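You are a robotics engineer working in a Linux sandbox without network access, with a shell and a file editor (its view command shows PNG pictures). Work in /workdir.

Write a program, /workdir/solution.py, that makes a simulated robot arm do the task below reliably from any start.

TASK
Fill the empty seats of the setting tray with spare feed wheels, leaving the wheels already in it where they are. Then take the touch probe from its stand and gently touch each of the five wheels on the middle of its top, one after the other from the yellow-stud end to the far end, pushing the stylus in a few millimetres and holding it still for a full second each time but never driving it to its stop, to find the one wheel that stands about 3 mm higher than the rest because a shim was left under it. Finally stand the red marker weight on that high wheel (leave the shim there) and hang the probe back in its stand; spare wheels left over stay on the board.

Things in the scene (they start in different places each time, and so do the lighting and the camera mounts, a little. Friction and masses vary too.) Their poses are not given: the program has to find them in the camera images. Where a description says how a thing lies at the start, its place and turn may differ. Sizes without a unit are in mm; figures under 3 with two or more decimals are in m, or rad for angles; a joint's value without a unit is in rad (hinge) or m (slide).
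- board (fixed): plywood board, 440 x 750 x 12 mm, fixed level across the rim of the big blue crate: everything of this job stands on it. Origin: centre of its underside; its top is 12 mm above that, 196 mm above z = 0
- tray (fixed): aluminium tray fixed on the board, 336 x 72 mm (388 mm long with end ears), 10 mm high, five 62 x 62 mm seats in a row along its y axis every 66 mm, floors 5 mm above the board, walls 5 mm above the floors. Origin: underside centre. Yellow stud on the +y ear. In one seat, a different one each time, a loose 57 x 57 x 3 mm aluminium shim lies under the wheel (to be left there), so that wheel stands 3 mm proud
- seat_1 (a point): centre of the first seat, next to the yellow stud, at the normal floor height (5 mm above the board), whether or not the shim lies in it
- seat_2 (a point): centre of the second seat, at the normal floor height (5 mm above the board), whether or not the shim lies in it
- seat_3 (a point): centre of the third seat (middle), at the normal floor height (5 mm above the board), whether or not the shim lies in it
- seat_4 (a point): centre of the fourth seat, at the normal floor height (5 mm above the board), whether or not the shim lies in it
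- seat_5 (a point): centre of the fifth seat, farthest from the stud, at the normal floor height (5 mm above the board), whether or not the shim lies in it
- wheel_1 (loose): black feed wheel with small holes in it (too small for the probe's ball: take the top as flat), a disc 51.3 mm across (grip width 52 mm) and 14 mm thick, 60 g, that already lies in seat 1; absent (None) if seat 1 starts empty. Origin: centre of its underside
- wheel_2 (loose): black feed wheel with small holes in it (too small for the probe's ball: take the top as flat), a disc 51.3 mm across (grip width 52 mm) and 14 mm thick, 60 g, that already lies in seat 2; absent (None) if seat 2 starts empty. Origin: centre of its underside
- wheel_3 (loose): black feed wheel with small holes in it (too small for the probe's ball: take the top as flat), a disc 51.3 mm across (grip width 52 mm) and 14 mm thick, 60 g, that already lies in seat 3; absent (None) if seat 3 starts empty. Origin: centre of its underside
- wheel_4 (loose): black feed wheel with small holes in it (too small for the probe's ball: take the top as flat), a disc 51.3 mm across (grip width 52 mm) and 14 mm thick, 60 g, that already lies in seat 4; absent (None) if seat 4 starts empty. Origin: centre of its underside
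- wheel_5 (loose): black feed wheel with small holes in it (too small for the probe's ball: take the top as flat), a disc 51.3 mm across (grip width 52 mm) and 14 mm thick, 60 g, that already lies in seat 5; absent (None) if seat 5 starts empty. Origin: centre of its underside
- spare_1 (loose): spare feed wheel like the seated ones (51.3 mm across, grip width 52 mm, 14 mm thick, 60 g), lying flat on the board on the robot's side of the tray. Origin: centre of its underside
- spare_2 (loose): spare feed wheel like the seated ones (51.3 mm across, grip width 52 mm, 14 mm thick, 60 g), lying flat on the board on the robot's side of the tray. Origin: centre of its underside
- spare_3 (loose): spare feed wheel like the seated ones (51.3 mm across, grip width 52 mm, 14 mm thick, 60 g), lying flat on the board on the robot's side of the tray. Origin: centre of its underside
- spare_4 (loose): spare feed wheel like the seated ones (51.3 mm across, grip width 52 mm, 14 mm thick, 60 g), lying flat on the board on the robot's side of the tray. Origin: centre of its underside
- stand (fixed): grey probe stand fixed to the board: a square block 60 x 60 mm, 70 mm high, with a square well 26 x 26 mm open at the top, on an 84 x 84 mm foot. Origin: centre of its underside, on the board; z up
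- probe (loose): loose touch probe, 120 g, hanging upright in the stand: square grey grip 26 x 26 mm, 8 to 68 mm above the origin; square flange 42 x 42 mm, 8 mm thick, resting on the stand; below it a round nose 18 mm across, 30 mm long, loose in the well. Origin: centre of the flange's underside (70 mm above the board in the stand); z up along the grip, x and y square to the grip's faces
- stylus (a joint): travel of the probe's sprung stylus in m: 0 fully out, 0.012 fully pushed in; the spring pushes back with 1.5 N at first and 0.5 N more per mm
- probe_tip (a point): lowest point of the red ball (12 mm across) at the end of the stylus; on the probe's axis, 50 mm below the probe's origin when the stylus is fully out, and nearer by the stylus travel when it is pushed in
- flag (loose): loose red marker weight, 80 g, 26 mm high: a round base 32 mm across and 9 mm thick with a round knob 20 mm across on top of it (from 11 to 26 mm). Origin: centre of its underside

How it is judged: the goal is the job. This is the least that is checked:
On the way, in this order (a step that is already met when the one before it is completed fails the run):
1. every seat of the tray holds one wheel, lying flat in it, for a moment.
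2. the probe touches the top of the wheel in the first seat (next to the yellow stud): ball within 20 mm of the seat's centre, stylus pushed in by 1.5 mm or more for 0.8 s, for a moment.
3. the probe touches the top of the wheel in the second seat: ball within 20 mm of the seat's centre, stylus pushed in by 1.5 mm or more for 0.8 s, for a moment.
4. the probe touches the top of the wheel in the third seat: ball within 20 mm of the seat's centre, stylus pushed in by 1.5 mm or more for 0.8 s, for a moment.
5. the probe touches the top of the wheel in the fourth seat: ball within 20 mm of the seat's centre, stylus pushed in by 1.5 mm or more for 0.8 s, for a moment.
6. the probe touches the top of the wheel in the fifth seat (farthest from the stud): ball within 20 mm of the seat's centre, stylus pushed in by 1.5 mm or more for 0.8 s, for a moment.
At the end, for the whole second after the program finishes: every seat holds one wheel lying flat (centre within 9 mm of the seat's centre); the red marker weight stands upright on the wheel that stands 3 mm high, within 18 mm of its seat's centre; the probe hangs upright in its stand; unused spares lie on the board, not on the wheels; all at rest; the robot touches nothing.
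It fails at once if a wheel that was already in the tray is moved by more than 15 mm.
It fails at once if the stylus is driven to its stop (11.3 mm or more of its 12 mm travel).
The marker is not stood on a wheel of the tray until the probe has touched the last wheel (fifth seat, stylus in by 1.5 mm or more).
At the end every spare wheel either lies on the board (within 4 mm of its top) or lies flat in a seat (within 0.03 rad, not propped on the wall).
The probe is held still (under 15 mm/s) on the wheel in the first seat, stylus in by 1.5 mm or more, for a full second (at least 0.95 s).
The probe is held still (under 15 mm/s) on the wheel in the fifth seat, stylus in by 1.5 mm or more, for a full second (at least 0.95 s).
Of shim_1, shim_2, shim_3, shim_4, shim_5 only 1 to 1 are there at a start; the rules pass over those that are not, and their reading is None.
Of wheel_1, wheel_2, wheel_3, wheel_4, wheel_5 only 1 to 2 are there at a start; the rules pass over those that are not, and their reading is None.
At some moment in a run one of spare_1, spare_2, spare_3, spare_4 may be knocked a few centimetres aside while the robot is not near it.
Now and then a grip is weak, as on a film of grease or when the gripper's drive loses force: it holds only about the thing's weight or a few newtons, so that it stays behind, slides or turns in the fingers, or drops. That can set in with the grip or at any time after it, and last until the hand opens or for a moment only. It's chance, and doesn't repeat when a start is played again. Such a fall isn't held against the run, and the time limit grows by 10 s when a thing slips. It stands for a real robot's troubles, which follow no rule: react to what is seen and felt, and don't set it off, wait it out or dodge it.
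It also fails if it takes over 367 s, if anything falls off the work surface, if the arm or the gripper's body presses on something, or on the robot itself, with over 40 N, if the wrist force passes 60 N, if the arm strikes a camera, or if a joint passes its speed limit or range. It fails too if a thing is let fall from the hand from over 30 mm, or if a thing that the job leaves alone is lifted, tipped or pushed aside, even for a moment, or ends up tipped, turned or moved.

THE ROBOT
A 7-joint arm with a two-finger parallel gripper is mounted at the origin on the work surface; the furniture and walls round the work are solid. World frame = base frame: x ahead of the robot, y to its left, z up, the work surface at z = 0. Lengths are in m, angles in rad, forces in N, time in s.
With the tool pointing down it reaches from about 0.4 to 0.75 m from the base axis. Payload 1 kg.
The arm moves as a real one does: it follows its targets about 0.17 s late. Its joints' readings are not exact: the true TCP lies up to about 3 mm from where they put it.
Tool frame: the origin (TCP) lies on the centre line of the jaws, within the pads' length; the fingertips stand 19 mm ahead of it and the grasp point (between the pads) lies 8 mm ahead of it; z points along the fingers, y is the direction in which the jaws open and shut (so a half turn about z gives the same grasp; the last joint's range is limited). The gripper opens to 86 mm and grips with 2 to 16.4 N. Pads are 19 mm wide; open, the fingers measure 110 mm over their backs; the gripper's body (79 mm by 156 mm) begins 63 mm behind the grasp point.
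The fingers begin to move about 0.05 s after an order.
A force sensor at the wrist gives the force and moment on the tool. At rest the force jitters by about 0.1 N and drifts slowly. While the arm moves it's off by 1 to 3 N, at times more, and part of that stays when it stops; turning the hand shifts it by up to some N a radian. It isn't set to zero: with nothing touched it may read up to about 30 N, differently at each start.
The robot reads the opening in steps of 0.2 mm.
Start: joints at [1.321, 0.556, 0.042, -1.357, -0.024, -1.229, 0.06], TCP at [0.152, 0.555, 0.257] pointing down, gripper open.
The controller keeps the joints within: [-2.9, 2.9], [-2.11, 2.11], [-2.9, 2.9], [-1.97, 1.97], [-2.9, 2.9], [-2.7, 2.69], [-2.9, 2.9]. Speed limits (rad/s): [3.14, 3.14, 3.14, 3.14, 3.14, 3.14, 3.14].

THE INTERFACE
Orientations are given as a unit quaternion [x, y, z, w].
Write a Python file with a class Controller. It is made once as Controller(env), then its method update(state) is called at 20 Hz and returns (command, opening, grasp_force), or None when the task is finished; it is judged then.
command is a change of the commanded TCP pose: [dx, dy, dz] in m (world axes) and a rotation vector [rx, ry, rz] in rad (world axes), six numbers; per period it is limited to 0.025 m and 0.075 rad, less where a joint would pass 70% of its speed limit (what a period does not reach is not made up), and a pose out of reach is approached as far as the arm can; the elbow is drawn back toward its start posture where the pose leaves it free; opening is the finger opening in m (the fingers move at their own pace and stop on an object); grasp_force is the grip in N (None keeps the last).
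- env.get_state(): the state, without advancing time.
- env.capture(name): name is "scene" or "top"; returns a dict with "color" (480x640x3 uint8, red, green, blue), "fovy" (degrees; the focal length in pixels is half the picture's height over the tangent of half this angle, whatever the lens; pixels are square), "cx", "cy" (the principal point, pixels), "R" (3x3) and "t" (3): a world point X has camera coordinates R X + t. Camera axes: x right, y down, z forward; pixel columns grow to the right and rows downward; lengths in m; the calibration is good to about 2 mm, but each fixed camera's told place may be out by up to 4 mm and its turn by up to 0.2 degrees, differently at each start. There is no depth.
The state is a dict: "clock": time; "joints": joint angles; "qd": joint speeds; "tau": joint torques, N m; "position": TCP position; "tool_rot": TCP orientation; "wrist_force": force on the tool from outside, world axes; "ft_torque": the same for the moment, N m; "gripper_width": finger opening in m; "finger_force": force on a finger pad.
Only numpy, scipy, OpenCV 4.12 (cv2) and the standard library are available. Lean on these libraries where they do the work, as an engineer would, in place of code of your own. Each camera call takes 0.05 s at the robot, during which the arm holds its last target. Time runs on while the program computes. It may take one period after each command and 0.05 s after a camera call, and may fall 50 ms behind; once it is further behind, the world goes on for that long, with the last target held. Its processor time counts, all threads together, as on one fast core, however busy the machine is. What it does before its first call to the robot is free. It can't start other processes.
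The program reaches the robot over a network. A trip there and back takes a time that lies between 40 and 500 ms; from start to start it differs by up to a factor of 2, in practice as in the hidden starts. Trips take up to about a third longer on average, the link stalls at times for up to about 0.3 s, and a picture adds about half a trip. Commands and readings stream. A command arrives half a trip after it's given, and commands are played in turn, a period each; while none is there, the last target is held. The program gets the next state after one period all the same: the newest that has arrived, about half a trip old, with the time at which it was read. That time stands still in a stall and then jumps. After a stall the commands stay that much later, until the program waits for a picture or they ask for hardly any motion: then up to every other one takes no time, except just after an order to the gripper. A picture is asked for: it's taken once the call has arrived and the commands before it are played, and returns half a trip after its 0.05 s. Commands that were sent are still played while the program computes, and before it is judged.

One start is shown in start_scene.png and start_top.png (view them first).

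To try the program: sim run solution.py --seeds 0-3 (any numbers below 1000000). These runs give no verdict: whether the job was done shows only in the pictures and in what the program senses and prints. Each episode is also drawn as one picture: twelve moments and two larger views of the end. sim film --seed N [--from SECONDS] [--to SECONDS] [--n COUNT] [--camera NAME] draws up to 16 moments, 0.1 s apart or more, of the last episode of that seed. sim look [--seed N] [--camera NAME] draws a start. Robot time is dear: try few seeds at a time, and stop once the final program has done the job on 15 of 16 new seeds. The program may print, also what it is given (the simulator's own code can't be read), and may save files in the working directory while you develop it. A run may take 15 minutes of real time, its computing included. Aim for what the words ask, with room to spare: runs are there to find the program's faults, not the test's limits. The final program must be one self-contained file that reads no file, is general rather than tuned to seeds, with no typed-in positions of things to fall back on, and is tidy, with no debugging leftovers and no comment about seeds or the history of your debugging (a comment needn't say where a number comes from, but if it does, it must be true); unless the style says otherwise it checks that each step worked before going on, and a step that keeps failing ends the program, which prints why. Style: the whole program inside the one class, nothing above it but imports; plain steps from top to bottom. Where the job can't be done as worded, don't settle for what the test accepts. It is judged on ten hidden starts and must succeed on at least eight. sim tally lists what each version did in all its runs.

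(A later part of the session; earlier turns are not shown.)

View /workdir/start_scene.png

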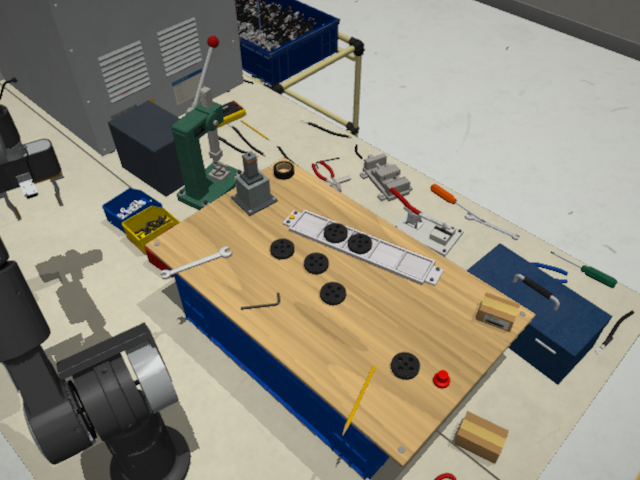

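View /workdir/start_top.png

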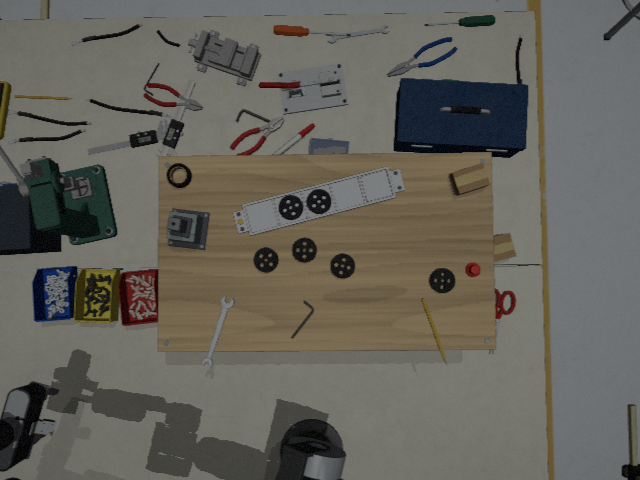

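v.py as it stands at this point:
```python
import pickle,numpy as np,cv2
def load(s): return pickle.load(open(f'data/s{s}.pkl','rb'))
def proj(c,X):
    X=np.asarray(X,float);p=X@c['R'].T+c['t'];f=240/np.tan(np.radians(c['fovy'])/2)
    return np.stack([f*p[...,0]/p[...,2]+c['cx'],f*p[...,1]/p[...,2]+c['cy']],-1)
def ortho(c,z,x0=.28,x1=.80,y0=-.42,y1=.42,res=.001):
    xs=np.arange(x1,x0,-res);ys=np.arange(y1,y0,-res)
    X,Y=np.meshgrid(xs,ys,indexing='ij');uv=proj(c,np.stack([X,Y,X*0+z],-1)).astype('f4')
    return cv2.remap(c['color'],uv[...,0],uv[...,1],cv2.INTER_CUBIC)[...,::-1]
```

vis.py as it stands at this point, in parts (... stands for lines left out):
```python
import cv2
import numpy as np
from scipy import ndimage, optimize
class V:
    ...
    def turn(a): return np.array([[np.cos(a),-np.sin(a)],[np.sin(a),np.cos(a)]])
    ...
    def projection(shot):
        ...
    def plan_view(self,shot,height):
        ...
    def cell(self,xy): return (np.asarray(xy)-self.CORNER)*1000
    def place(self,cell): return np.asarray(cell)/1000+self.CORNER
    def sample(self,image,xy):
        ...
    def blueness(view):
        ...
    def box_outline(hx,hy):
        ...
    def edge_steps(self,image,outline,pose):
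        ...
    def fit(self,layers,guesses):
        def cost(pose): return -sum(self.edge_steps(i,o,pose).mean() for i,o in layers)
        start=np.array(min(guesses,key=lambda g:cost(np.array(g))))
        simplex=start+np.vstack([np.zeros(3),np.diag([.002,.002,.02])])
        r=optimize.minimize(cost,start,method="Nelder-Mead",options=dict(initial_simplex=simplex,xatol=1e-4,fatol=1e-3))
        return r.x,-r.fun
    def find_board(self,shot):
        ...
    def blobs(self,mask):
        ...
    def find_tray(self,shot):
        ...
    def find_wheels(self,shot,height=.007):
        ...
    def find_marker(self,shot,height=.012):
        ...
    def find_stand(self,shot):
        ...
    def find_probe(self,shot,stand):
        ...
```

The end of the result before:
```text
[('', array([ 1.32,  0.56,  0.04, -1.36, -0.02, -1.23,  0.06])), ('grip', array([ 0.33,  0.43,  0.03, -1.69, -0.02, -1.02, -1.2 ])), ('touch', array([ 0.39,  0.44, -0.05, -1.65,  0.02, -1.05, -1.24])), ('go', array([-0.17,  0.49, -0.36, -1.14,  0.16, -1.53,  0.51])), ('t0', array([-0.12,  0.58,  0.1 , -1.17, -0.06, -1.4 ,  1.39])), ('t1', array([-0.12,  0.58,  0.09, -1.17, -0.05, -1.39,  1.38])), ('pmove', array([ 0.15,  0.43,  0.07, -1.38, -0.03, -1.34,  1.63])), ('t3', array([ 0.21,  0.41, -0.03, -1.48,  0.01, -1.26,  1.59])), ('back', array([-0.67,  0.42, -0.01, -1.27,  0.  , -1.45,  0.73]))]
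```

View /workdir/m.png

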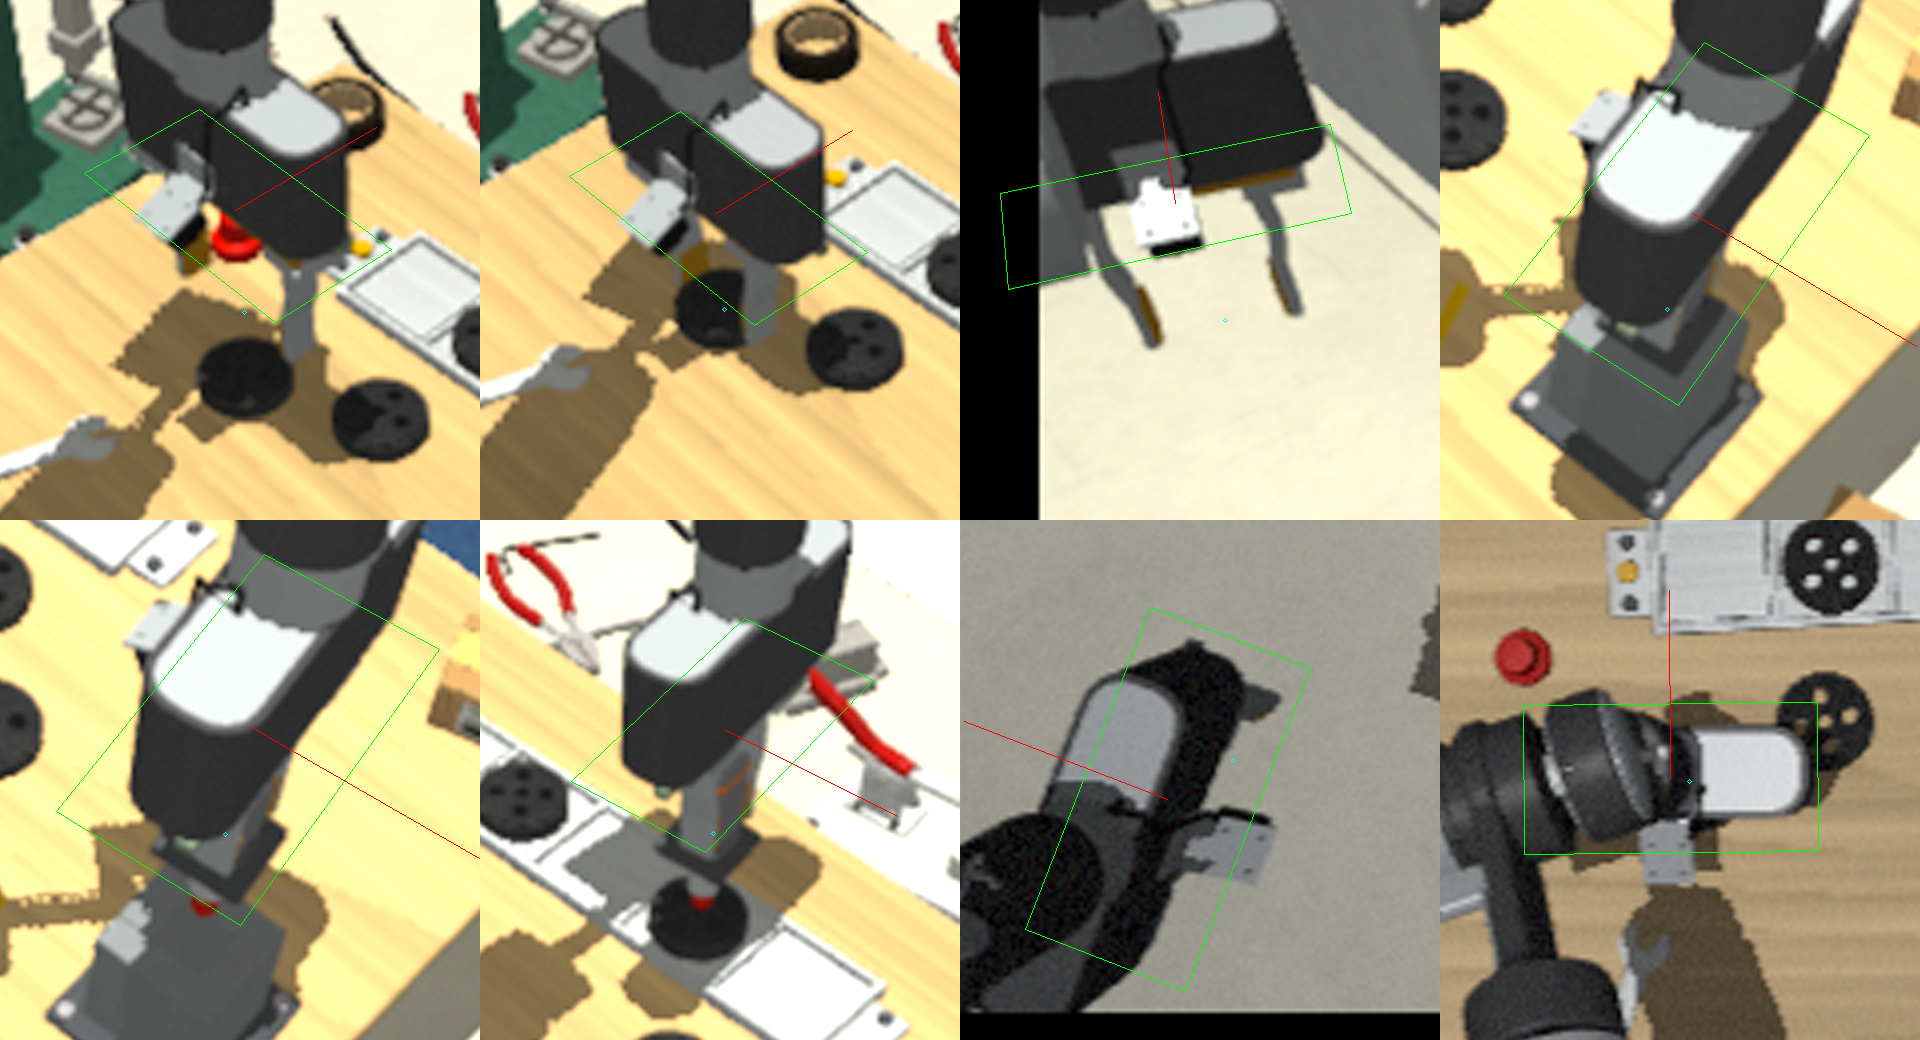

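```bash
cd /workdir; cat > solution.py <<'E'
from collections import deque

import cv2
import numpy as np
from scipy import ndimage, optimize
from scipy.spatial.transform import Rotation


class Controller:
    """Fills the tray, finds the shimmed wheel with the probe and marks it.

    The steps are generators that yield one command per period. A "height" is
    measured from the top of the board; the hand's height is that of its
    fingertips. Things are located in the top camera's frame, and `offset`
    carries such a place over to where the arm has to be sent.
    """

    class Miss(Exception):
        """A step did not work, and may be tried again."""

    class GiveUp(Exception):
        """The job cannot go on."""

    PERIOD = 0.05
    BOARD_Z = 0.196
    FINGERTIPS = 0.019
    GRIP_FORCE = 16.0
    TRAVEL = 0.175                      # hand height that clears the hanging probe
    PARK = np.array([0.20, 0.44])       # beside the board, out of the cameras' way

    SEAT_FLOOR, SEAT_PITCH, SHIM = 0.005, 0.066, 0.003
    WHEEL_WIDTH, WHEEL_TOP, WHEEL_GRIP = 0.051, 0.014, 0.0065
    KNOB_WIDTH, KNOB_GRIP = 0.020, 0.012
    PROBE_WIDTH, PROBE_TOP = 0.026, 0.138
    STAND_TOP, FLANGE_TOP = 0.070, 0.078
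    PROBE_REACH = 0.058                 # from the top of the flange down to the tip
    PRELOAD, SPRING, PUSH = 1.5, 500.0, 0.004

    MAP_CORNER = np.array([0.2, -0.5])  # plan views: 1 mm cells, rows along x
    MAP_SHAPE = (600, 1000)

    def __init__(self, env):
        self.env = env
        self.state = env.get_state()
        self.history = deque([self.state], maxlen=60)
        self.target = np.array(self.state["position"], float)
        self.rotation = Rotation.from_quat(self.state["tool_rot"])
        self.yaw = self.rotation.as_euler("xyz")[2]
        self.opening = self.state["gripper_width"]
        self.held_width = None
        self.offset = np.zeros(2)
        self.board_z = self.BOARD_Z + self.FINGERTIPS
        self.steps = self.job()

    def update(self, state):
        if state["clock"] > self.state["clock"]:
            self.history.append(state)
        self.state = state
        try:
            return next(self.steps, None)
        except (self.GiveUp, self.Miss) as reason:
            print(f"stopped: {reason}")
            return None

    # ------------------------------------------------------------------ the job

    def job(self):
        yield from self.attempt("survey", self.survey)
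        yield from self.attempt("calibrate", self.calibrate)
        while self.empty_seats():
            yield from self.attempt("seat a wheel", self.seat_wheel)
        high = yield from self.attempt("find the high wheel", self.find_high_wheel)
        yield from self.attempt("stand the marker", lambda: self.stand_marker(high))
        if self.empty_seats() or self.find_probe() is None:
            raise self.GiveUp("a wheel or the probe is out of place at the end")
        print(f"done: the marker stands on the wheel in seat {high + 1}")

    def attempt(self, name, step, tries=4):
        """Runs a step; after a miss, withdraws, looks afresh and tries again."""
        for _ in range(tries):
            try:
                return (yield from step())
            except self.Miss as miss:
                print(f"{self.state['clock']:.0f} s, {name}: {miss}")
                self.held_width = None
                yield from self.look()
        raise self.GiveUp(f"'{name}' failed {tries} times")

    def survey(self):
        """Locates what is fixed, and notes which seats are filled already."""
        self.shot = self.env.capture("top")
        self.find_board()
        self.tray = self.find_tray()
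        along = self.turn(self.tray[2])[:, 1]
        self.seats = self.tray[:2] + np.outer(np.arange(2, -3, -1), along) * self.SEAT_PITCH
        self.stand = self.find_stand()
        probe = self.find_probe()
        if probe is None:
            raise self.Miss("the probe is not seen in its stand")
        self.stand = probe[:2]
        self.wheels = self.find_wheels(self.shot)
        self.kept = [i for i, seat in enumerate(self.seats) if self.gap(seat, self.wheels) < 0.012]
        if len(self.wheels) < len(self.seats):
            raise self.Miss("too few wheels are seen")
        yield from self.wait(self.PERIOD)

    def calibrate(self):
        """Feels a spare's height, centres it under the hand and sees where that is."""
        def room(wheel):
            return min(self.room(wheel, 0.028, 0.080, np.array([yaw, yaw + np.pi / 2])).min()
                       for yaw in [self.azimuth(wheel) - np.pi / 4])

        spares = [w for w in self.loose_wheels() if np.linalg.norm(w - self.stand) > 0.13]
        if not spares:
            raise self.Miss("no spare lies clear of the stand")
        turns = np.radians(np.arange(-90, 1, 15))
        options = [(w, self.azimuth(w) + a + np.array([0, np.pi / 2])) for w in spares for a in turns]
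        wheel, yaws = max(options, key=lambda o: self.room(o[0], 0.029, 0.080, o[1]).min()
                          - 0.02 * np.linalg.norm(o[0] - self.tray[:2]))
        others = [w for w in self.wheels if np.linalg.norm(w - wheel) > 0.001]

        top = yield from self.feel_top(wheel, yaws[0], self.WHEEL_TOP)
        if abs(top - self.WHEEL_TOP) > 0.005:
            raise self.Miss("the spare's top is not felt where it should be")
        self.board_z += top - self.WHEEL_TOP
        for yaw in yaws:
            yield from self.set_opening(0.080)
            yield from self.move(height=self.WHEEL_TOP + 0.006, yaw=yaw, speed=0.05)
            yield from self.reach_down(self.WHEEL_GRIP)
            yield from self.close(self.WHEEL_WIDTH)
            self.target[:2] = centred = self.state["position"][:2]
            yield from self.set_opening(0.070)
            yield from self.move(height=self.WHEEL_TOP + 0.012, speed=0.05)
        yield from self.look()

        seen = self.nearest(centred, self.wheels)
        if np.linalg.norm(centred - seen) > 0.015 or any(self.gap(w, self.wheels) > 0.002 for w in others):
            raise self.Miss("a spare was knocked meanwhile")
        self.offset = centred - seen

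    def seat_wheel(self):
        """Puts one loose wheel into an empty seat, and checks that it lies in it."""
        def effort(pair):
            wheel, seat = pair
            cramped = self.grasp_yaw(wheel, 0.029, 0.066)[1] < 0.003
            return not self.over_tray(wheel), cramped, np.linalg.norm(wheel - self.seats[seat])

        empty = self.empty_seats()
        if not empty:
            return
        pairs = [(wheel, seat) for wheel in self.loose_wheels() for seat in empty]
        if not pairs:
            raise self.Miss("no spare wheel is seen")
        wheel, seat = min(pairs, key=effort)
        yaw, room = self.grasp_yaw(wheel, 0.029, 0.066)
        if room <= 0:
            raise self.Miss("there is no room for the fingers round any spare")

        underside = 0.0
        overlaps = sum(np.linalg.norm(wheel - w) < 0.048 for w in self.wheels) > 1
        if self.over_tray(wheel) or overlaps:
            underside = (yield from self.feel_top(wheel, yaw, 0.036)) - self.WHEEL_TOP
            yield from self.set_opening(0.066)
        else:
            yield from self.hover(wheel, yaw, self.WHEEL_TOP + 0.008, 0.066)
        yield from self.reach_down(underside + self.WHEEL_GRIP)
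        yield from self.grip(self.WHEEL_WIDTH)
        yield from self.carry(self.seats[seat], self.WHEEL_GRIP)
        yield from self.set_down(self.SEAT_FLOOR + self.WHEEL_GRIP, self.WHEEL_WIDTH + 0.010)
        yield from self.look()
        if seat in self.empty_seats():
            raise self.Miss(f"the wheel does not lie in seat {seat + 1}")

    def find_high_wheel(self):
        """Takes the probe, touches the five wheels and hangs it back; returns the high seat."""
        yield from self.take_probe()
        try:
            yield from self.lift_probe()
            heights = []
            for seat in self.seats:
                heights.append((yield from self.touch(seat)))
        except self.Miss:
            yield from self.hang_probe()
            raise
        yield from self.hang_probe()
        yield from self.look()
        if self.find_probe() is None:
            raise self.GiveUp("the probe does not hang in its stand")
        if self.empty_seats():
            raise self.GiveUp("a wheel has left its seat")
        return self.high_seat(np.array(heights))

    def high_seat(self, heights):
        """The seat whose shim explains the heights, allowing the arm's readings a slight slope."""
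        print("wheel heights, mm:", np.round(1000 * (heights - np.median(heights)), 1))
        place = np.arange(-2, 3)
        level = heights - self.SHIM * np.eye(5)
        level -= level.mean(axis=1, keepdims=True)
        slope = np.clip(level @ place / (place @ place), -0.0004, 0.0004)
        misfit = np.linalg.norm(level - np.outer(slope, place), axis=1)
        best, second = np.argsort(misfit)[:2]
        if misfit[best] > 0.0013 or misfit[second] < 2 * misfit[best]:
            raise self.Miss("the heights do not single out one wheel")
        return best

    def stand_marker(self, seat):
        """Stands the marker on the wheel in that seat, and checks that it is there."""
        marker = self.find_marker()
        if marker is None:
            raise self.Miss("the marker is not seen standing upright")
        wheel = self.nearest(self.seats[seat], self.wheels)
        yaw, room = self.grasp_yaw(marker, 0.020, 0.040)
        underside = 0.0
        if self.over_tray(marker) or self.gap(marker, self.wheels) < 0.035:
            underside = (yield from self.feel_top(marker, yaw, 0.050)) - 0.026
            yield from self.set_opening(0.040)
        elif room <= 0:
            raise self.Miss("there is no room for the fingers round the marker")
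        else:
            yield from self.hover(marker, yaw, 0.034, 0.040)
        yield from self.reach_down(underside + self.KNOB_GRIP)
        yield from self.grip(self.KNOB_WIDTH)
        yield from self.carry(wheel, self.KNOB_GRIP)
        yield from self.set_down(self.SEAT_FLOOR + self.SHIM + self.WHEEL_TOP + self.KNOB_GRIP, 0.040)
        yield from self.look()
        marker = self.find_marker()
        if marker is None or np.linalg.norm(marker - self.seats[seat]) > 0.012:
            raise self.Miss("the marker does not stand on the high wheel")

    # ---------------------------------------------------------------- the probe

    def take_probe(self):
        """Grips the probe with the fingertips on its flange, so a touch cannot push it up."""
        probe = self.find_probe()
        if probe is None:
            raise self.GiveUp("the probe does not hang in its stand")
        self.backdrop = self.env.capture("scene")
        self.backdrop_shift = self.scene_shift(self.backdrop)
        yaw = (probe[2] + np.pi / 4) % (np.pi / 2) - np.pi / 4 - np.pi / 2
        yield from self.hover(probe[:2], yaw, self.PROBE_TOP + 0.008, 0.060)
        yield from self.reach_down(self.PROBE_TOP - 0.008)
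        yield from self.move(height=self.FLANGE_TOP + 0.006, speed=0.05)
        yield from self.set_opening(0.033)
        yield from self.settle()
        flange = yield from self.lower(self.FLANGE_TOP - 0.006, force=1.5)
        if flange is None:
            raise self.Miss("the probe's flange is not felt")
        self.hung_height = flange + 0.0005
        yield from self.move(height=self.hung_height, speed=0.02)
        yield from self.settle()
        yield from self.grip(self.PROBE_WIDTH)

    def lift_probe(self):
        """Lifts the probe clear of the stand, and checks that it came along."""
        self.ball_rest = np.zeros(2)
        yield from self.move(height=self.hung_height + 0.065, speed=0.06)
        yield from self.settle()
        ball = self.find_ball()
        if ball is None or np.abs(ball).max() > 0.006:
            raise self.Miss("the probe has slid in the fingers")
        self.ball_rest = ball

    def touch(self, seat):
        """Presses the stylus on a wheel for over a second; returns the wheel's height."""
        wheel = self.nearest(seat, self.wheels)
        level = self.hung_height - self.FLANGE_TOP + self.PROBE_REACH + self.SEAT_FLOOR + self.WHEEL_TOP
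        above = level + 0.009
        from_stand = self.height() > above + 0.02
        yield from self.move(wheel + self.offset, speed=0.2 if from_stand else 0.08)
        yield from self.settle()
        if from_stand:
            ball = self.find_ball()
            if ball is not None and np.abs(ball - self.ball_rest).max() > 0.005:
                raise self.Miss("the probe has slid in the fingers")
            if ball is not None:
                yield from self.move(height=above + 0.003, speed=0.06)
            elif (yield from self.lower(above, force=2.0, speed=0.015, lead=0.005)) is not None:
                raise self.Miss("the probe has slid in the fingers")
            yield from self.settle()

        unloaded = self.force(0.3)
        contact = yield from self.lower(level - 0.005, force=1.0)
        if contact is None:
            raise self.Miss("the stylus does not meet the wheel")
        contact += max(0.0, self.force() - unloaded - self.PRELOAD) / self.SPRING
        if contact > level + self.SHIM + 0.003:
            raise self.Miss("the stylus meets the wheel too early")
        yield from self.move(height=contact - self.PUSH, speed=0.005)
        yield from self.settle()
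        yield from self.wait(1.3)
        depth = (self.force(1.0) - unloaded - self.PRELOAD) / self.SPRING
        pressed = self.height() + depth
        if not 0.002 < depth < 0.007:
            raise self.Miss("the stylus is not pushed in as far as it should be")
        yield from self.move(height=above + 0.001, speed=0.025)
        yield from self.settle(0.003)
        return (contact + pressed) / 2

    def hang_probe(self):
        """Brings the probe back into the stand, allowing for any slide in the fingers."""
        if abs(self.state["gripper_width"] - self.PROBE_WIDTH) > 0.012:
            return
        self.held_width = None
        well = self.stand + self.offset
        pad = self.turn(self.yaw)[:, 0]
        clear = self.hung_height + 0.065
        if np.linalg.norm(self.target[:2] - well) > 0.02:
            yield from self.move(height=clear, speed=0.08)
            yield from self.settle(0.003)
            ball = self.find_ball()
            clear += 0.04 if ball is None else max(0.0, ball[1] - self.ball_rest[1])
            yield from self.move(height=clear, speed=0.08)
            yield from self.move(well, speed=0.2)
        for nudge in 0.003 * np.array([[0, 0], [0, 1], [0, -1], [1, 0], [-1, 0]]):
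            yield from self.settle()
            if self.state["gripper_width"] < self.PROBE_WIDTH / 2:
                return
            ball = self.find_ball()
            in_well = ball is None
            aside, slid = (0.0, 0.0) if in_well else ball - self.ball_rest
            aside *= abs(aside) > 0.002
            if not in_well:
                yield from self.move(well + nudge - aside * pad, speed=0.03)
                yield from self.settle()
            stop = yield from self.lower(self.hung_height - 0.003, force=2.5, speed=0.015, lead=0.005)
            if stop is None or in_well or stop < self.hung_height + slid + 0.015:
                yield from self.release(stop, 0.060)
                return
            yield from self.move(height=stop + 0.035, speed=0.05)
        raise self.GiveUp("the probe does not go into its stand")

    # ---------------------------------------------------- picking and placing

    def look(self):
        """Takes the arm out of the picture and locates the wheels."""
        yield from self.move(height=min(self.height() + 0.015, self.TRAVEL), speed=0.04)
        yield from self.move(height=self.TRAVEL)
        yield from self.move(self.PARK, yaw=self.azimuth(self.PARK))
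        yield from self.settle(0.02)
        self.shot = self.env.capture("top")
        self.wheels = self.find_wheels(self.shot)

    def hover(self, place, yaw, height, opening):
        """Goes over everything to a place, and down to a height above it."""
        self.opening = opening
        if self.height() < self.TRAVEL - 0.01:
            yield from self.move(height=self.TRAVEL)
        yield from self.move(place + self.offset, self.TRAVEL, yaw)
        yield from self.settle(0.005)
        yield from self.move(height=height, speed=0.12)
        yield from self.settle()

    def feel_top(self, place, yaw, highest):
        """Returns the height of what lies at a place, felt with the shut fingers."""
        yield from self.hover(place, yaw, highest + 0.007, 0.008)
        top = yield from self.lower(0.008, force=1.5)
        if top is None:
            raise self.Miss("nothing is felt where the thing was seen")
        yield from self.move(height=top + 0.007, speed=0.012)
        yield from self.settle()
        return top

    def reach_down(self, height):
        """Lowers the open fingers round a thing."""
        yield from self.settle()
        if (yield from self.lower(height, force=4.0, speed=0.015, lead=0.006)) is not None:
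            yield from self.move(height=self.height() + 0.010, speed=0.04)
            raise self.Miss("a finger lands on something")
        yield from self.settle()

    def close(self, width):
        """Shuts the fingers on a thing of that width."""
        before = self.opening
        while self.opening > width - 0.006:
            self.opening -= 0.003
            yield self.command()
        self.opening = 0.0
        start = self.state["clock"]
        while self.state["clock"] < start + 2.0:
            yield self.command()
            widths = self.recent("gripper_width", 0.25)
            if widths.max() < before - 0.002 and np.ptp(widths) < 0.0003:
                break
        if abs(self.state["gripper_width"] - width) > 0.002:
            yield from self.set_opening(before)
            raise self.Miss("the fingers do not close on the thing squarely")

    def grip(self, width):
        """Takes hold of a thing, anew if the grip feels weak."""
        before = self.opening
        for _ in range(3):
            yield from self.close(width)
            if self.state["finger_force"] > self.GRIP_FORCE / 2:
                self.held_width = self.state["gripper_width"]
                return
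            print(f"{self.state['clock']:.0f} s: the grip feels weak")
            yield from self.set_opening(before)
        raise self.Miss("the grip stays weak")

    def carry(self, goal, grip_height):
        """Carries a thing low to a place on the tray, coming in from the tray's near side."""
        across = self.turn(self.tray[2])[:, 0]
        across *= np.sign(across @ goal)
        start = self.target[:2] - self.offset
        route = [goal] if self.over_tray(start) else [goal - 0.055 * across, goal]
        path = np.vstack([np.linspace(a, b, 30) for a, b in zip([start] + route, route)])
        near_stand = self.gap(self.stand, path) < 0.115
        height = grip_height + (self.PROBE_TOP + 0.015 if near_stand else 0.034)

        yaws = np.arctan2(across[1], across[0]) + np.array([-np.pi, np.pi]) / 2
        yaw = yaws[np.argmax(np.minimum(self.body_room(goal, yaws), 0.03) - 0.001 * abs(yaws - self.yaw))]
        yield from self.move(height=max(height, self.height() + 0.02), speed=0.1 if near_stand else 0.05)
        yield from self.settle(0.005)
        for place in route:
            yield from self.move(place + self.offset, yaw=yaw, speed=0.15)
        yield from self.settle(0.003)

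    def set_down(self, height, opening):
        """Lowers the held thing until it rests, at about that hand height, and lets go."""
        yield from self.move(height=max(height + 0.022, min(self.height(), height + 0.030)), speed=0.1)
        yield from self.settle()
        stop = yield from self.lower(height + 0.007, force=3.0, speed=0.015, lead=0.006)
        if stop is None:
            yield from self.settle()
            stop = yield from self.lower(height - 0.002, force=1.5)
        yield from self.release(stop, opening)

    def release(self, stop, opening):
        """Takes the pressure off after a contact at height `stop`, and opens the fingers."""
        self.held_width = None
        if stop is not None:
            yield from self.move(height=stop + 0.0003, speed=0.01)
            yield from self.wait(0.5)
        yield from self.set_opening(opening)

    # ------------------------------------------------------------------- motion

    def command(self, target=None, yaw=None):
        """One period's command, with the tool pointing down; notices a lost grip."""
        if self.held_width is not None:
            if abs(self.state["gripper_width"] - self.held_width) > 0.004:
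                raise self.Miss("the thing has slipped from the fingers")
        target = self.target if target is None else np.array(target)
        self.yaw = self.yaw if yaw is None else yaw
        rotation = Rotation.from_euler("xz", [np.pi, self.yaw])
        change = np.r_[target - self.target, (rotation * self.rotation.inv()).as_rotvec()]
        self.target, self.rotation = target, rotation
        return change, self.opening, self.GRIP_FORCE

    def move(self, place=None, height=None, yaw=None, speed=0.25):
        """Moves smoothly, along an arc round the base; what is not given stays."""
        place = self.target[:2] if place is None else place
        z = self.target[2] if height is None else self.board_z + height
        yaw = self.yaw if yaw is None else yaw
        start = np.array([np.hypot(*self.target[:2]), self.azimuth(self.target), self.target[2], self.yaw])
        end = np.array([np.hypot(*place), self.azimuth(place), z, yaw])
        distance = np.linalg.norm(np.r_[place, z] - self.target)
        wrist_turn = max(abs(yaw - self.yaw), abs(yaw - self.yaw - end[1] + start[1]))
        count = int(np.ceil(max(distance / speed, wrist_turn / 0.8, 0.3) / self.PERIOD))
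        for share in (1 - np.cos(np.linspace(0, np.pi, count + 1)[1:])) / 2:
            radius, azimuth, z, yaw = start + share * (end - start)
            yield self.command([radius * np.cos(azimuth), radius * np.sin(azimuth), z], yaw)

    def lower(self, height, force, speed=0.005, lead=0.0035):
        """Goes down until something pushes back; returns that height, or None if nothing does.

        The target never leads the last reading by more than `lead`, which bounds
        the overshoot however late the readings come.
        """
        unloaded = self.force(0.3)
        z = self.board_z + height
        deadline = self.state["clock"] + 6.0 + 4 * (self.target[2] - z) / speed
        while self.state["clock"] < deadline:
            if self.force() - unloaded > force:
                return self.height()
            if self.height() < height + 0.0008:
                return None
            floor = max(z, self.state["position"][2] - lead)
            down = np.clip(self.target[2] - floor, 0.0, speed * self.PERIOD)
            yield self.command(self.target - [0, 0, down])
        return self.height()

    def settle(self, tolerance=0.0015):
        """Waits until the arm has arrived and is all but still."""
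        start = self.state["clock"]
        while self.state["clock"] < start + 3.0:
            yield self.command()
            errors = self.recent("position", 0.2) - self.target
            if np.abs(errors).max() < tolerance and np.ptp(errors, axis=0).max() < tolerance / 3:
                return
        if np.abs(errors[-1]).max() > max(tolerance, 0.005):
            self.target = np.array(self.state["position"], float)
            raise self.Miss("the arm does not get to its target")

    def set_opening(self, opening):
        """Moves the empty fingers gently to an opening, and waits for them."""
        width = self.state["gripper_width"]
        for self.opening in np.linspace(width, opening, 2 + int(abs(opening - width) / 0.005))[1:]:
            yield self.command()
        start = self.state["clock"]
        while abs(self.state["gripper_width"] - opening) > 0.001 and self.state["clock"] < start + 2.0:
            yield self.command()

    def wait(self, seconds):
        start = self.state["clock"]
        while self.state["clock"] < start + seconds:
            yield self.command()

    def recent(self, key, seconds):
        """Readings that span the last seconds, oldest first."""
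        count = sum(s["clock"] > self.state["clock"] - seconds for s in self.history)
        return np.array([s[key] for s in list(self.history)[-count - 1:]])

    def force(self, seconds=0.01):
        """Mean upward force on the tool."""
        return self.recent("wrist_force", seconds)[:, 2].mean()

    def height(self):
        return self.state["position"][2] - self.board_z

    # ------------------------------------------------------------------- layout

    @staticmethod
    def turn(angle):
        return np.array([[np.cos(angle), -np.sin(angle)], [np.sin(angle), np.cos(angle)]])

    @staticmethod
    def azimuth(place):
        return np.arctan2(place[1], place[0])

    @staticmethod
    def gap(place, places):
        return min((np.linalg.norm(place - p) for p in places), default=np.inf)

    @staticmethod
    def nearest(place, places):
        return min(places, key=lambda p: np.linalg.norm(place - p), default=place)

    def over_tray(self, place):
        """Whether a wheel at that place would rest on the tray."""
        across, along = np.abs((place - self.tray[:2]) @ self.turn(self.tray[2]))
        return np.hypot(max(across - 0.036, 0), max(along - 0.194, 0)) < 0.023

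    def lies_in(self, wheel, seat):
        limit = 0.009 if seat in self.kept else 0.005
        return np.abs((wheel - self.seats[seat]) @ self.turn(self.tray[2])).max() < limit

    def empty_seats(self):
        return [i for i in range(5)
                if i not in self.kept and not any(self.lies_in(w, i) for w in self.wheels)]

    def loose_wheels(self):
        return [w for w in self.wheels if not any(self.lies_in(w, i) for i in range(5))]

    def body_room(self, place, yaws):
        """For each yaw, the gap between the probe and the gripper's body with its bracket."""
        x, y = np.array([(self.stand - place) @ self.turn(yaw) for yaw in yaws]).T
        body = np.hypot(np.maximum(abs(x) - 0.030, 0), np.maximum(abs(y) - 0.078, 0))
        bracket = np.hypot(np.maximum(abs(x + 0.032) - 0.032, 0), np.maximum(abs(y) - 0.018, 0))
        return np.minimum(body, bracket) - 0.025

    def room(self, place, radius, opening, yaws):
        """For each yaw, the least gap between the open hand and anything but the thing it takes."""
        cells = np.mgrid[-80:81, -80:81].transpose(1, 2, 0) / 1000
        if self.over_tray(place):
            taken = np.any([np.linalg.norm(place + cells - w, axis=2) < 0.026
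                            for w in self.wheels + [self.stand]], axis=0)
        else:
            taken = self.sample(self.clutter, place + cells) > 0.5
        taken &= np.linalg.norm(cells, axis=2) > radius
        free = cv2.distanceTransform((~taken).astype(np.uint8), cv2.DIST_L2, 3) / 1000
        finger = np.mgrid[-0.010:0.010:5j, opening / 2:opening / 2 + 0.012:4j].reshape(2, -1).T
        fingers = np.vstack([finger, -finger])
        gaps = [ndimage.map_coordinates(free, self.turn(yaw) @ fingers.T * 1000 + 80, order=1).min()
                for yaw in yaws]
        return np.minimum(np.minimum(gaps, self.body_room(place, yaws)), 0.015)

    def grasp_yaw(self, place, radius, opening):
        """The yaw with most room, near the one the tray needs; returns it and that room."""
        yaws = self.azimuth(place) + np.radians(np.arange(-120, 121, 7.5))
        room = self.room(place, radius, opening, yaws)
        best = np.argmax(room - 0.003 * np.abs(np.cos(yaws - self.tray[2])) + 0.0001 * yaws)
        return yaws[best], room[best]

    # ------------------------------------------------------------------- vision

    @staticmethod
    def projection(shot):
        focal = shot["color"].shape[0] / 2 / np.tan(np.radians(shot["fovy"]) / 2)
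        lens = np.array([[focal, 0, shot["cx"]], [0, focal, shot["cy"]], [0, 0, 1]])
        return lens @ np.column_stack([shot["R"], shot["t"]])

    def section(self, shot, corner, down, right, shape):
        """The picture as it would look painted on a plane, in 1 mm cells."""
        plane = np.vstack([np.column_stack([np.array(right) / 1000, np.array(down) / 1000, corner]), [0, 0, 1]])
        view = cv2.warpPerspective(shot["color"].astype(np.float32), self.projection(shot) @ plane,
                                   shape[::-1], flags=cv2.INTER_LINEAR | cv2.WARP_INVERSE_MAP)
        return cv2.GaussianBlur(view, (0, 0), 0.9)

    def plan_view(self, shot, height):
        corner = [*self.MAP_CORNER, self.BOARD_Z + height]
        return self.section(shot, corner, [1, 0, 0], [0, 1, 0], self.MAP_SHAPE)

    def place_of(self, cell):
        return self.MAP_CORNER + np.asarray(cell) / 1000

    def sample(self, image, places):
        cells = np.moveaxis((places - self.MAP_CORNER) * 1000, -1, 0)
        return ndimage.map_coordinates(image, cells, order=1, mode="nearest")

    @staticmethod
    def blueness(view):
        """High on grey, low on wood, and much the same in shadow."""
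        return (2 * view[..., 2] + 4) / (view[..., 0] + view[..., 1] + 4)

    @staticmethod
    def is_red(view):
        return view[..., 0] > 1.9 * view[..., 1:].max(axis=2) + 5

    @staticmethod
    def contours(mask):
        return cv2.findContours(mask.astype(np.uint8), cv2.RETR_EXTERNAL, cv2.CHAIN_APPROX_NONE)[0]

    @staticmethod
    def circle(radius):
        """An outline: points and their outward normals."""
        angles = np.linspace(0, 2 * np.pi, 48, endpoint=False)
        normals = np.column_stack([np.cos(angles), np.sin(angles)])
        return radius * normals, normals

    @staticmethod
    def box(half_x, half_y):
        """An outline: points and their outward normals."""
        normals = np.repeat([[1, 0], [-1, 0], [0, 1], [0, -1]], 16, axis=0)
        along = np.tile(np.linspace(-0.85, 0.85, 16), 4)[:, None]
        return (normals + along * normals[:, ::-1]) * (half_x, half_y), normals

    def contrast(self, image, outline, pose):
        """Inside minus outside, at each point of an outline at pose (x, y, yaw)."""
        points, normals = outline
        inside, outside = ((points + step * normals) @ self.turn(pose[2]).T + pose[:2]
                           for step in (-0.002, 0.002))
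        return self.sample(image, inside) - self.sample(image, outside)

    def fit(self, layers, guesses):
        """The pose that lays each layer's outline on an edge of its image."""
        def cost(pose):
            return -sum(self.contrast(image, outline, pose).mean() for image, outline in layers)

        start = min(np.array(guesses), key=cost)
        simplex = start + np.vstack([np.zeros(3), np.diag([0.002, 0.002, 0.02])])
        return optimize.minimize(cost, start, method="Nelder-Mead",
                                 options={"initial_simplex": simplex, "xatol": 2e-4, "fatol": 1e-3}).x

    def find_board(self):
        """Notes the wood's colour and the area that it covers."""
        blue = self.blueness(self.plan_view(self.shot, 0.0))
        self.wood = np.median(blue[150:450, 250:750])
        wooden = ndimage.binary_opening(np.abs(np.log(blue / self.wood)) < 0.13, iterations=2)
        outline = cv2.convexHull(max(self.contours(wooden), key=cv2.contourArea))
        self.board = cv2.fillConvexPoly(np.zeros(self.MAP_SHAPE, np.uint8), outline, 1) > 0

    def find_tray(self):
        """The tray's pose, with its y axis toward the yellow stud."""
        view = self.plan_view(self.shot, 0.005)
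        blue = self.blueness(view)
        metal = (blue > 1.2 * self.wood) & (view[..., 2] > np.median(view[..., 2][self.board])) & self.board
        metal = ndimage.binary_opening(ndimage.binary_closing(metal, iterations=2), iterations=2)
        for contour in self.contours(metal):
            (column, row), (width, length), degrees = cv2.minAreaRect(contour)
            if width > length:
                width, length, degrees = length, width, degrees + 90
            if abs(length - 388) > 20 or abs(width - 72) > 15:
                continue
            sides, ears = self.box(0.036, 0.168), self.box(0.022, 0.194)
            outline = [np.vstack([side[:32], ear[32:]]) for side, ear in zip(sides, ears)]
            pose = self.fit([(blue, outline)], [(*self.place_of([row, column]), np.radians(90 - degrees))])
            to_ear = np.outer(np.linspace(0.174, 0.190, 9), self.turn(pose[2])[:, 1])
            if self.sample(blue, pose[:2] - to_ear).min() < self.sample(blue, pose[:2] + to_ear).min():
                pose[2] += np.pi
            return pose
        raise self.GiveUp("the tray is not seen")

    def find_stand(self):
        """The rough place of the stand: the largest dark grey patch on the board."""
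        view = self.plan_view(self.shot, 0.03)
        dark = view[..., 0] < 0.8 * np.median(view[..., 0][self.board])
        grey = (self.blueness(view) > 1.2 * self.wood) & dark & self.board
        cover = cv2.blur(grey.astype(np.float32), (85, 85))
        return self.place_of(np.unravel_index(cover.argmax(), cover.shape))

    def find_probe(self):
        """The pose of the probe hanging in the stand, or None: light top, dark dot, dark flange."""
        top, flange = (np.log(self.plan_view(self.shot, height)[..., 2] + 10) for height in (self.PROBE_TOP, 0.076))
        layers = [(top, self.box(0.013, 0.013)), (-flange, self.box(0.021, 0.021)), (-top / 2, self.circle(0.0025))]
        shifts = np.arange(-0.009, 0.010, 0.003)
        pose = self.fit(layers, [(*(self.stand + (dx, dy)), yaw) for dx in shifts for dy in shifts
                                 for yaw in np.radians(np.arange(-45, 45, 10))])
        clear = all(self.contrast(image, outline, pose).mean() > 0.07 for image, outline in layers)
        return pose if clear else None

    def find_wheels(self, shot):
        """Centres of the black discs on the board; also notes where the board is not bare."""
        view = self.plan_view(shot, 0.009)
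        self.clutter = (np.abs(np.log(self.blueness(view) / self.wood)) > 0.16).astype(np.float32)
        dark = -np.log(view[..., 1] + 10)
        radii = np.hypot(*np.mgrid[-33:34, -33:34])
        disc, ring = radii < 24, (radii > 28) & (radii < 33)
        match = cv2.filter2D(dark, -1, disc / disc.sum() - ring / ring.sum())
        peaks = (match == cv2.dilate(match, np.ones((21, 21)))) & (match > 0.3) & self.board
        rim = self.circle(0.0262)
        wheels = []
        for guess in self.place_of(np.argwhere(peaks)):
            if np.linalg.norm(guess - self.stand) < 0.055:
                continue
            pose = self.fit([(dark, rim)], [(*guess, 0.0)])
            core, edge = (np.median(self.sample(dark, pose[:2] + r * rim[1])) for r in (0.008, 0.022))
            sharp = np.percentile(self.contrast(dark, rim, pose), 40) > 0.2
            if sharp and edge - core < 0.4 and self.gap(pose[:2], wheels) > 0.01:
                wheels.append(pose[:2])
        return wheels

    def find_marker(self):
        """The marker's centre if it stands upright, and so looks round, or None."""
        red = self.is_red(self.plan_view(self.shot, 0.009)) & self.board
        for contour in self.contours(red):
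            (column, row), radius = cv2.minEnclosingCircle(contour)
            if 13 < radius < 18 and cv2.contourArea(contour) > 0.8 * np.pi * radius ** 2:
                return self.place_of([row, column])
        return None

    def scene_shift(self, shot):
        """How far from the arm's idea of them the scene camera shows the seats' wheels."""
        clutter, seen = self.clutter, self.find_wheels(shot)
        self.clutter = clutter
        wheels = [self.nearest(seat, self.wheels) for seat in self.seats]
        shifts = [self.nearest(w, seen) - w for w in wheels if self.gap(w, seen) < 0.02]
        return (np.median(shifts, axis=0) if shifts else 0.0) - self.offset

    def find_ball(self):
        """How far the held probe's ball is (along the pads, down) from its place, or None."""
        pad = np.r_[self.turn(self.yaw)[:, 0], 0]
        ball = self.state["position"] + np.r_[self.backdrop_shift, self.BOARD_Z - self.board_z - 0.052]
        corner = ball - 0.045 * pad + [0, 0, 0.015]
        now, before = (self.is_red(self.section(shot, corner, [0, 0, -1], pad, (85, 91)))
                       for shot in (self.env.capture("scene"), self.backdrop))
        blobs = self.contours(now & ~ndimage.binary_dilation(before, iterations=3))
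        blob = max(blobs, key=cv2.contourArea, default=None)
        if blob is None or not 25 < cv2.contourArea(blob) < 400:
            return None
        return (blob[:, 0].mean(axis=0) - (45, 15)) / 1000
E
python3 - <<'E'
import re
s=open('/workdir/solution.py').read()
a=s.index('        def room(wheel):\n'); b=s.index('        spares = [w for w in self.loose')
open('/workdir/solution.py','w').write(s[:a]+s[b:])
E
cat > offline.py <<'E'
from solution import Controller
from v import *
import time,pickle
np.set_printoptions(precision=4,suppress=True,linewidth=200)
class Env:
    def __init__(s,d): s.d=d
    def get_state(s): return s.d['state']
    def capture(s,n): return s.d[n][0]
if __name__=='__main__':
  for s in range(16):
    d=load(s);c=Controller(Env(d));t=time.time();next(c.survey());t=time.time()-t
    rough=c.find_stand()
    print(s,'%.2f'%t,c.tray,c.kept,len(c.wheels),c.stand,(rough-c.stand)*1e3,c.find_marker(),c.scene_shift(d['scene'][0])*1e3,len(c.find_wheels(d['scene'][0])))
    c.find_wheels(c.shot)
    print('    ',[np.round(np.array(c.grasp_yaw(w,.029,.066))*(57.3,1e3)) for w in c.loose_wheels()],np.round(np.array(c.grasp_yaw(c.find_marker(),.02,.04))*(57.3,1e3)),[round(c.body_room(q,c.tray[2]+np.array([-1,1])*np.pi/2).max(),3) for q in c.seats[[0,4]]])
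  L,S=pickle.load(open('exp.pkl','rb'));d=load(3);c=Controller(Env(d));next(c.survey())
  c.backdrop=S['park'][1];c.backdrop_shift=c.scene_shift(c.backdrop);c.yaw=.1567-np.pi/2
  for n in('plift','touch','pback'):
    d['scene']=[S[n][1]];c.state=S[n][2];print(n,c.find_ball())
E
python3 offline.py
```

```text
0 0.78 [ 0.6017 -0.1248 -0.2438] [2] 5 [ 0.4062 -0.3456] [0.7899 2.625 ] [0.5372 0.2122] [-6.2851 -1.8039] 7
     [array([79., 15.]), array([79., 15.]), array([79., 15.]), array([74., 15.])] [74. 15.] [np.float64(0.343), np.float64(0.09)]
1 0.70 [0.5936 0.0581 0.2228] [1] 5 [ 0.4889 -0.3147] [-0.9261  3.7085] [0.3862 0.2914] [ 3.1935 -5.1417] 5
     [array([86., 15.]), array([100.,  15.]), array([103.,  15.]), array([98., 15.])] [105.  15.] [np.float64(0.43), np.float64(0.183)]
2 1.09 [ 0.6171 -0.0497 -0.204 ] [0] 5 [0.5602 0.1969] [-4.1595 -4.8547] [ 0.5678 -0.3807] [-6.8475  2.055 ] 6
     [array([81., 15.]), array([77., 15.]), array([77., 15.]), array([75., 15.])] [79. 15.] [np.float64(0.048), np.float64(0.308)]
3 1.61 [0.597  0.0013 0.042 ] [1, 3] 6 [ 0.3975 -0.3528] [0.4693 2.8353] [0.5418 0.2408] [-1.695   1.9626] 6
     [array([89., 15.]), array([93., 15.]), array([-37.,  15.]), array([46., 15.])] [91. 15.] [np.float64(0.443), np.float64(0.203)]
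4 0.60 [ 0.5729  0.0042 -0.2128] [0, 2] 6 [ 0.4521 -0.3264] [-1.1199  3.4369] [0.4311 0.2428] [-1.5673 -1.3572] 7
     [array([82., 15.]), array([81., 15.]), array([77., 15.]), array([102.,  15.])] [74. 15.] [np.float64(0.426), np.float64(0.162)]
5 0.52 [ 0.6414  0.0099 -0.1096] [1, 2] 6 [ 0.4255 -0.3449] [-0.4871  1.891 ] [0.574 0.271] [ 0.0567 -0.1917] 6
     [array([83., 15.]), array([87., 15.]), array([87., 15.]), array([84., 15.])] [85. 15.] [np.float64(0.463), np.float64(0.211)]
6 1.47 [ 0.6376 -0.084  -0.0606] [1] 5 [ 0.5386 -0.3418] [-2.5975  2.7638] [0.4732 0.2872] [0.1567 2.4543] 6
     [array([88., 15.]), array([84., 15.]), array([84., 15.]), array([85., 15.])] [84. 15.] [np.float64(0.34), np.float64(0.076)]
7 1.37 [ 0.6175 -0.0178 -0.1359] [2, 4] 6 [0.531  0.2241] [-1.9781 -3.0638] [ 0.4336 -0.329 ] [-6.2405 -2.8719] 8
     [array([79., 15.]), array([81., 15.]), array([84., 15.]), array([83., 15.])] [83. 15.] [np.float64(0.052), np.float64(0.307)]
8 0.59 [ 0.6062 -0.0924  0.1428] [4] 5 [0.4854 0.2645] [-1.432  -3.5013] [ 0.503  -0.3454] [ 1.2201 -3.2877] 7
     [array([95., 15.]), array([98., 15.]), array([93., 15.]), array([98., 15.])] [-79.  15.] [np.float64(0.183), np.float64(0.447)]
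9 0.89 [ 0.6251 -0.0937  0.137 ] [2] 5 [ 0.417 -0.34 ] [0.0018 3.9994] [0.501  0.2815] [-4.8499  4.2651] 5
     [array([95., 15.]), array([99., 15.]), array([101.,  15.]), array([52., 15.])] [97. 15.] [np.float64(0.331), np.float64(0.145)]
10 1.73 [ 0.601  -0.0757 -0.1774] [3, 4] 6 [0.514  0.2818] [-2.9998 -2.8426] [ 0.5122 -0.3778] [1.0218 0.4085] 7
     [array([71., 15.]), array([79., 15.]), array([79., 15.]), array([78., 15.])] [84. 15.] [np.float64(0.163), np.float64(0.419)]
11 1.22 [ 0.6195  0.0289 -0.2365] [0] 6 [ 0.5192 -0.3446] [-3.1509  2.6466] [0.3965 0.2665] [-2.2919 -1.8771] 6
     [array([78., 15.]), array([79., 15.]), array([80., 15.]), array([73., 15.]), array([53., 15.])] [79. 15.] [np.float64(0.464), np.float64(0.2)]
12 1.79 [ 0.6354  0.0228 -0.1633] [0, 4] 6 [0.5413 0.2775] [-2.3136 -3.4956] [ 0.5107 -0.24  ] [ 0.511 -3.653] 8
     [array([82., 15.]), array([72., 15.]), array([81., 15.]), array([80., 15.])] [80. 15.] [np.float64(0.068), np.float64(0.318)]
13 0.56 [ 0.6314  0.0373 -0.1207] [0, 4] 6 [0.5432 0.2488] [-1.2043 -3.828 ] [ 0.4264 -0.3126] [-1.6782  1.7503] 6
     [array([80., 15.]), array([86., 15.]), array([86., 15.]), array([85., 15.])] [84. 15.] [np.float64(0.026), np.float64(0.278)]
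14 0.41 [ 0.5727 -0.0939  0.1831] [1, 2] 6 [0.5078 0.2144] [-1.7608 -2.4045] [ 0.5143 -0.2979] [ 0.5082 -1.4428] 7
     [array([100.,  15.]), array([103.,  15.]), array([51., 15.]), array([95., 15.])] [-83.  15.] [np.float64(0.128), np.float64(0.392)]
15 0.65 [ 0.6209  0.0196 -0.2273] [0, 2] 6 [0.5507 0.2549] [-3.7264 -2.8964] [ 0.4398 -0.3535] [ 2.3684 -2.9789] 7
     [array([77., 15.]), array([77., 15.]), array([78., 15.]), array([78., 15.])] [74. 15.] [np.float64(0.042), np.float64(0.293)]
plift [0.0011 0.0036]
touch [0.0003 0.0027]
pback [-0.0006  0.0055]
```

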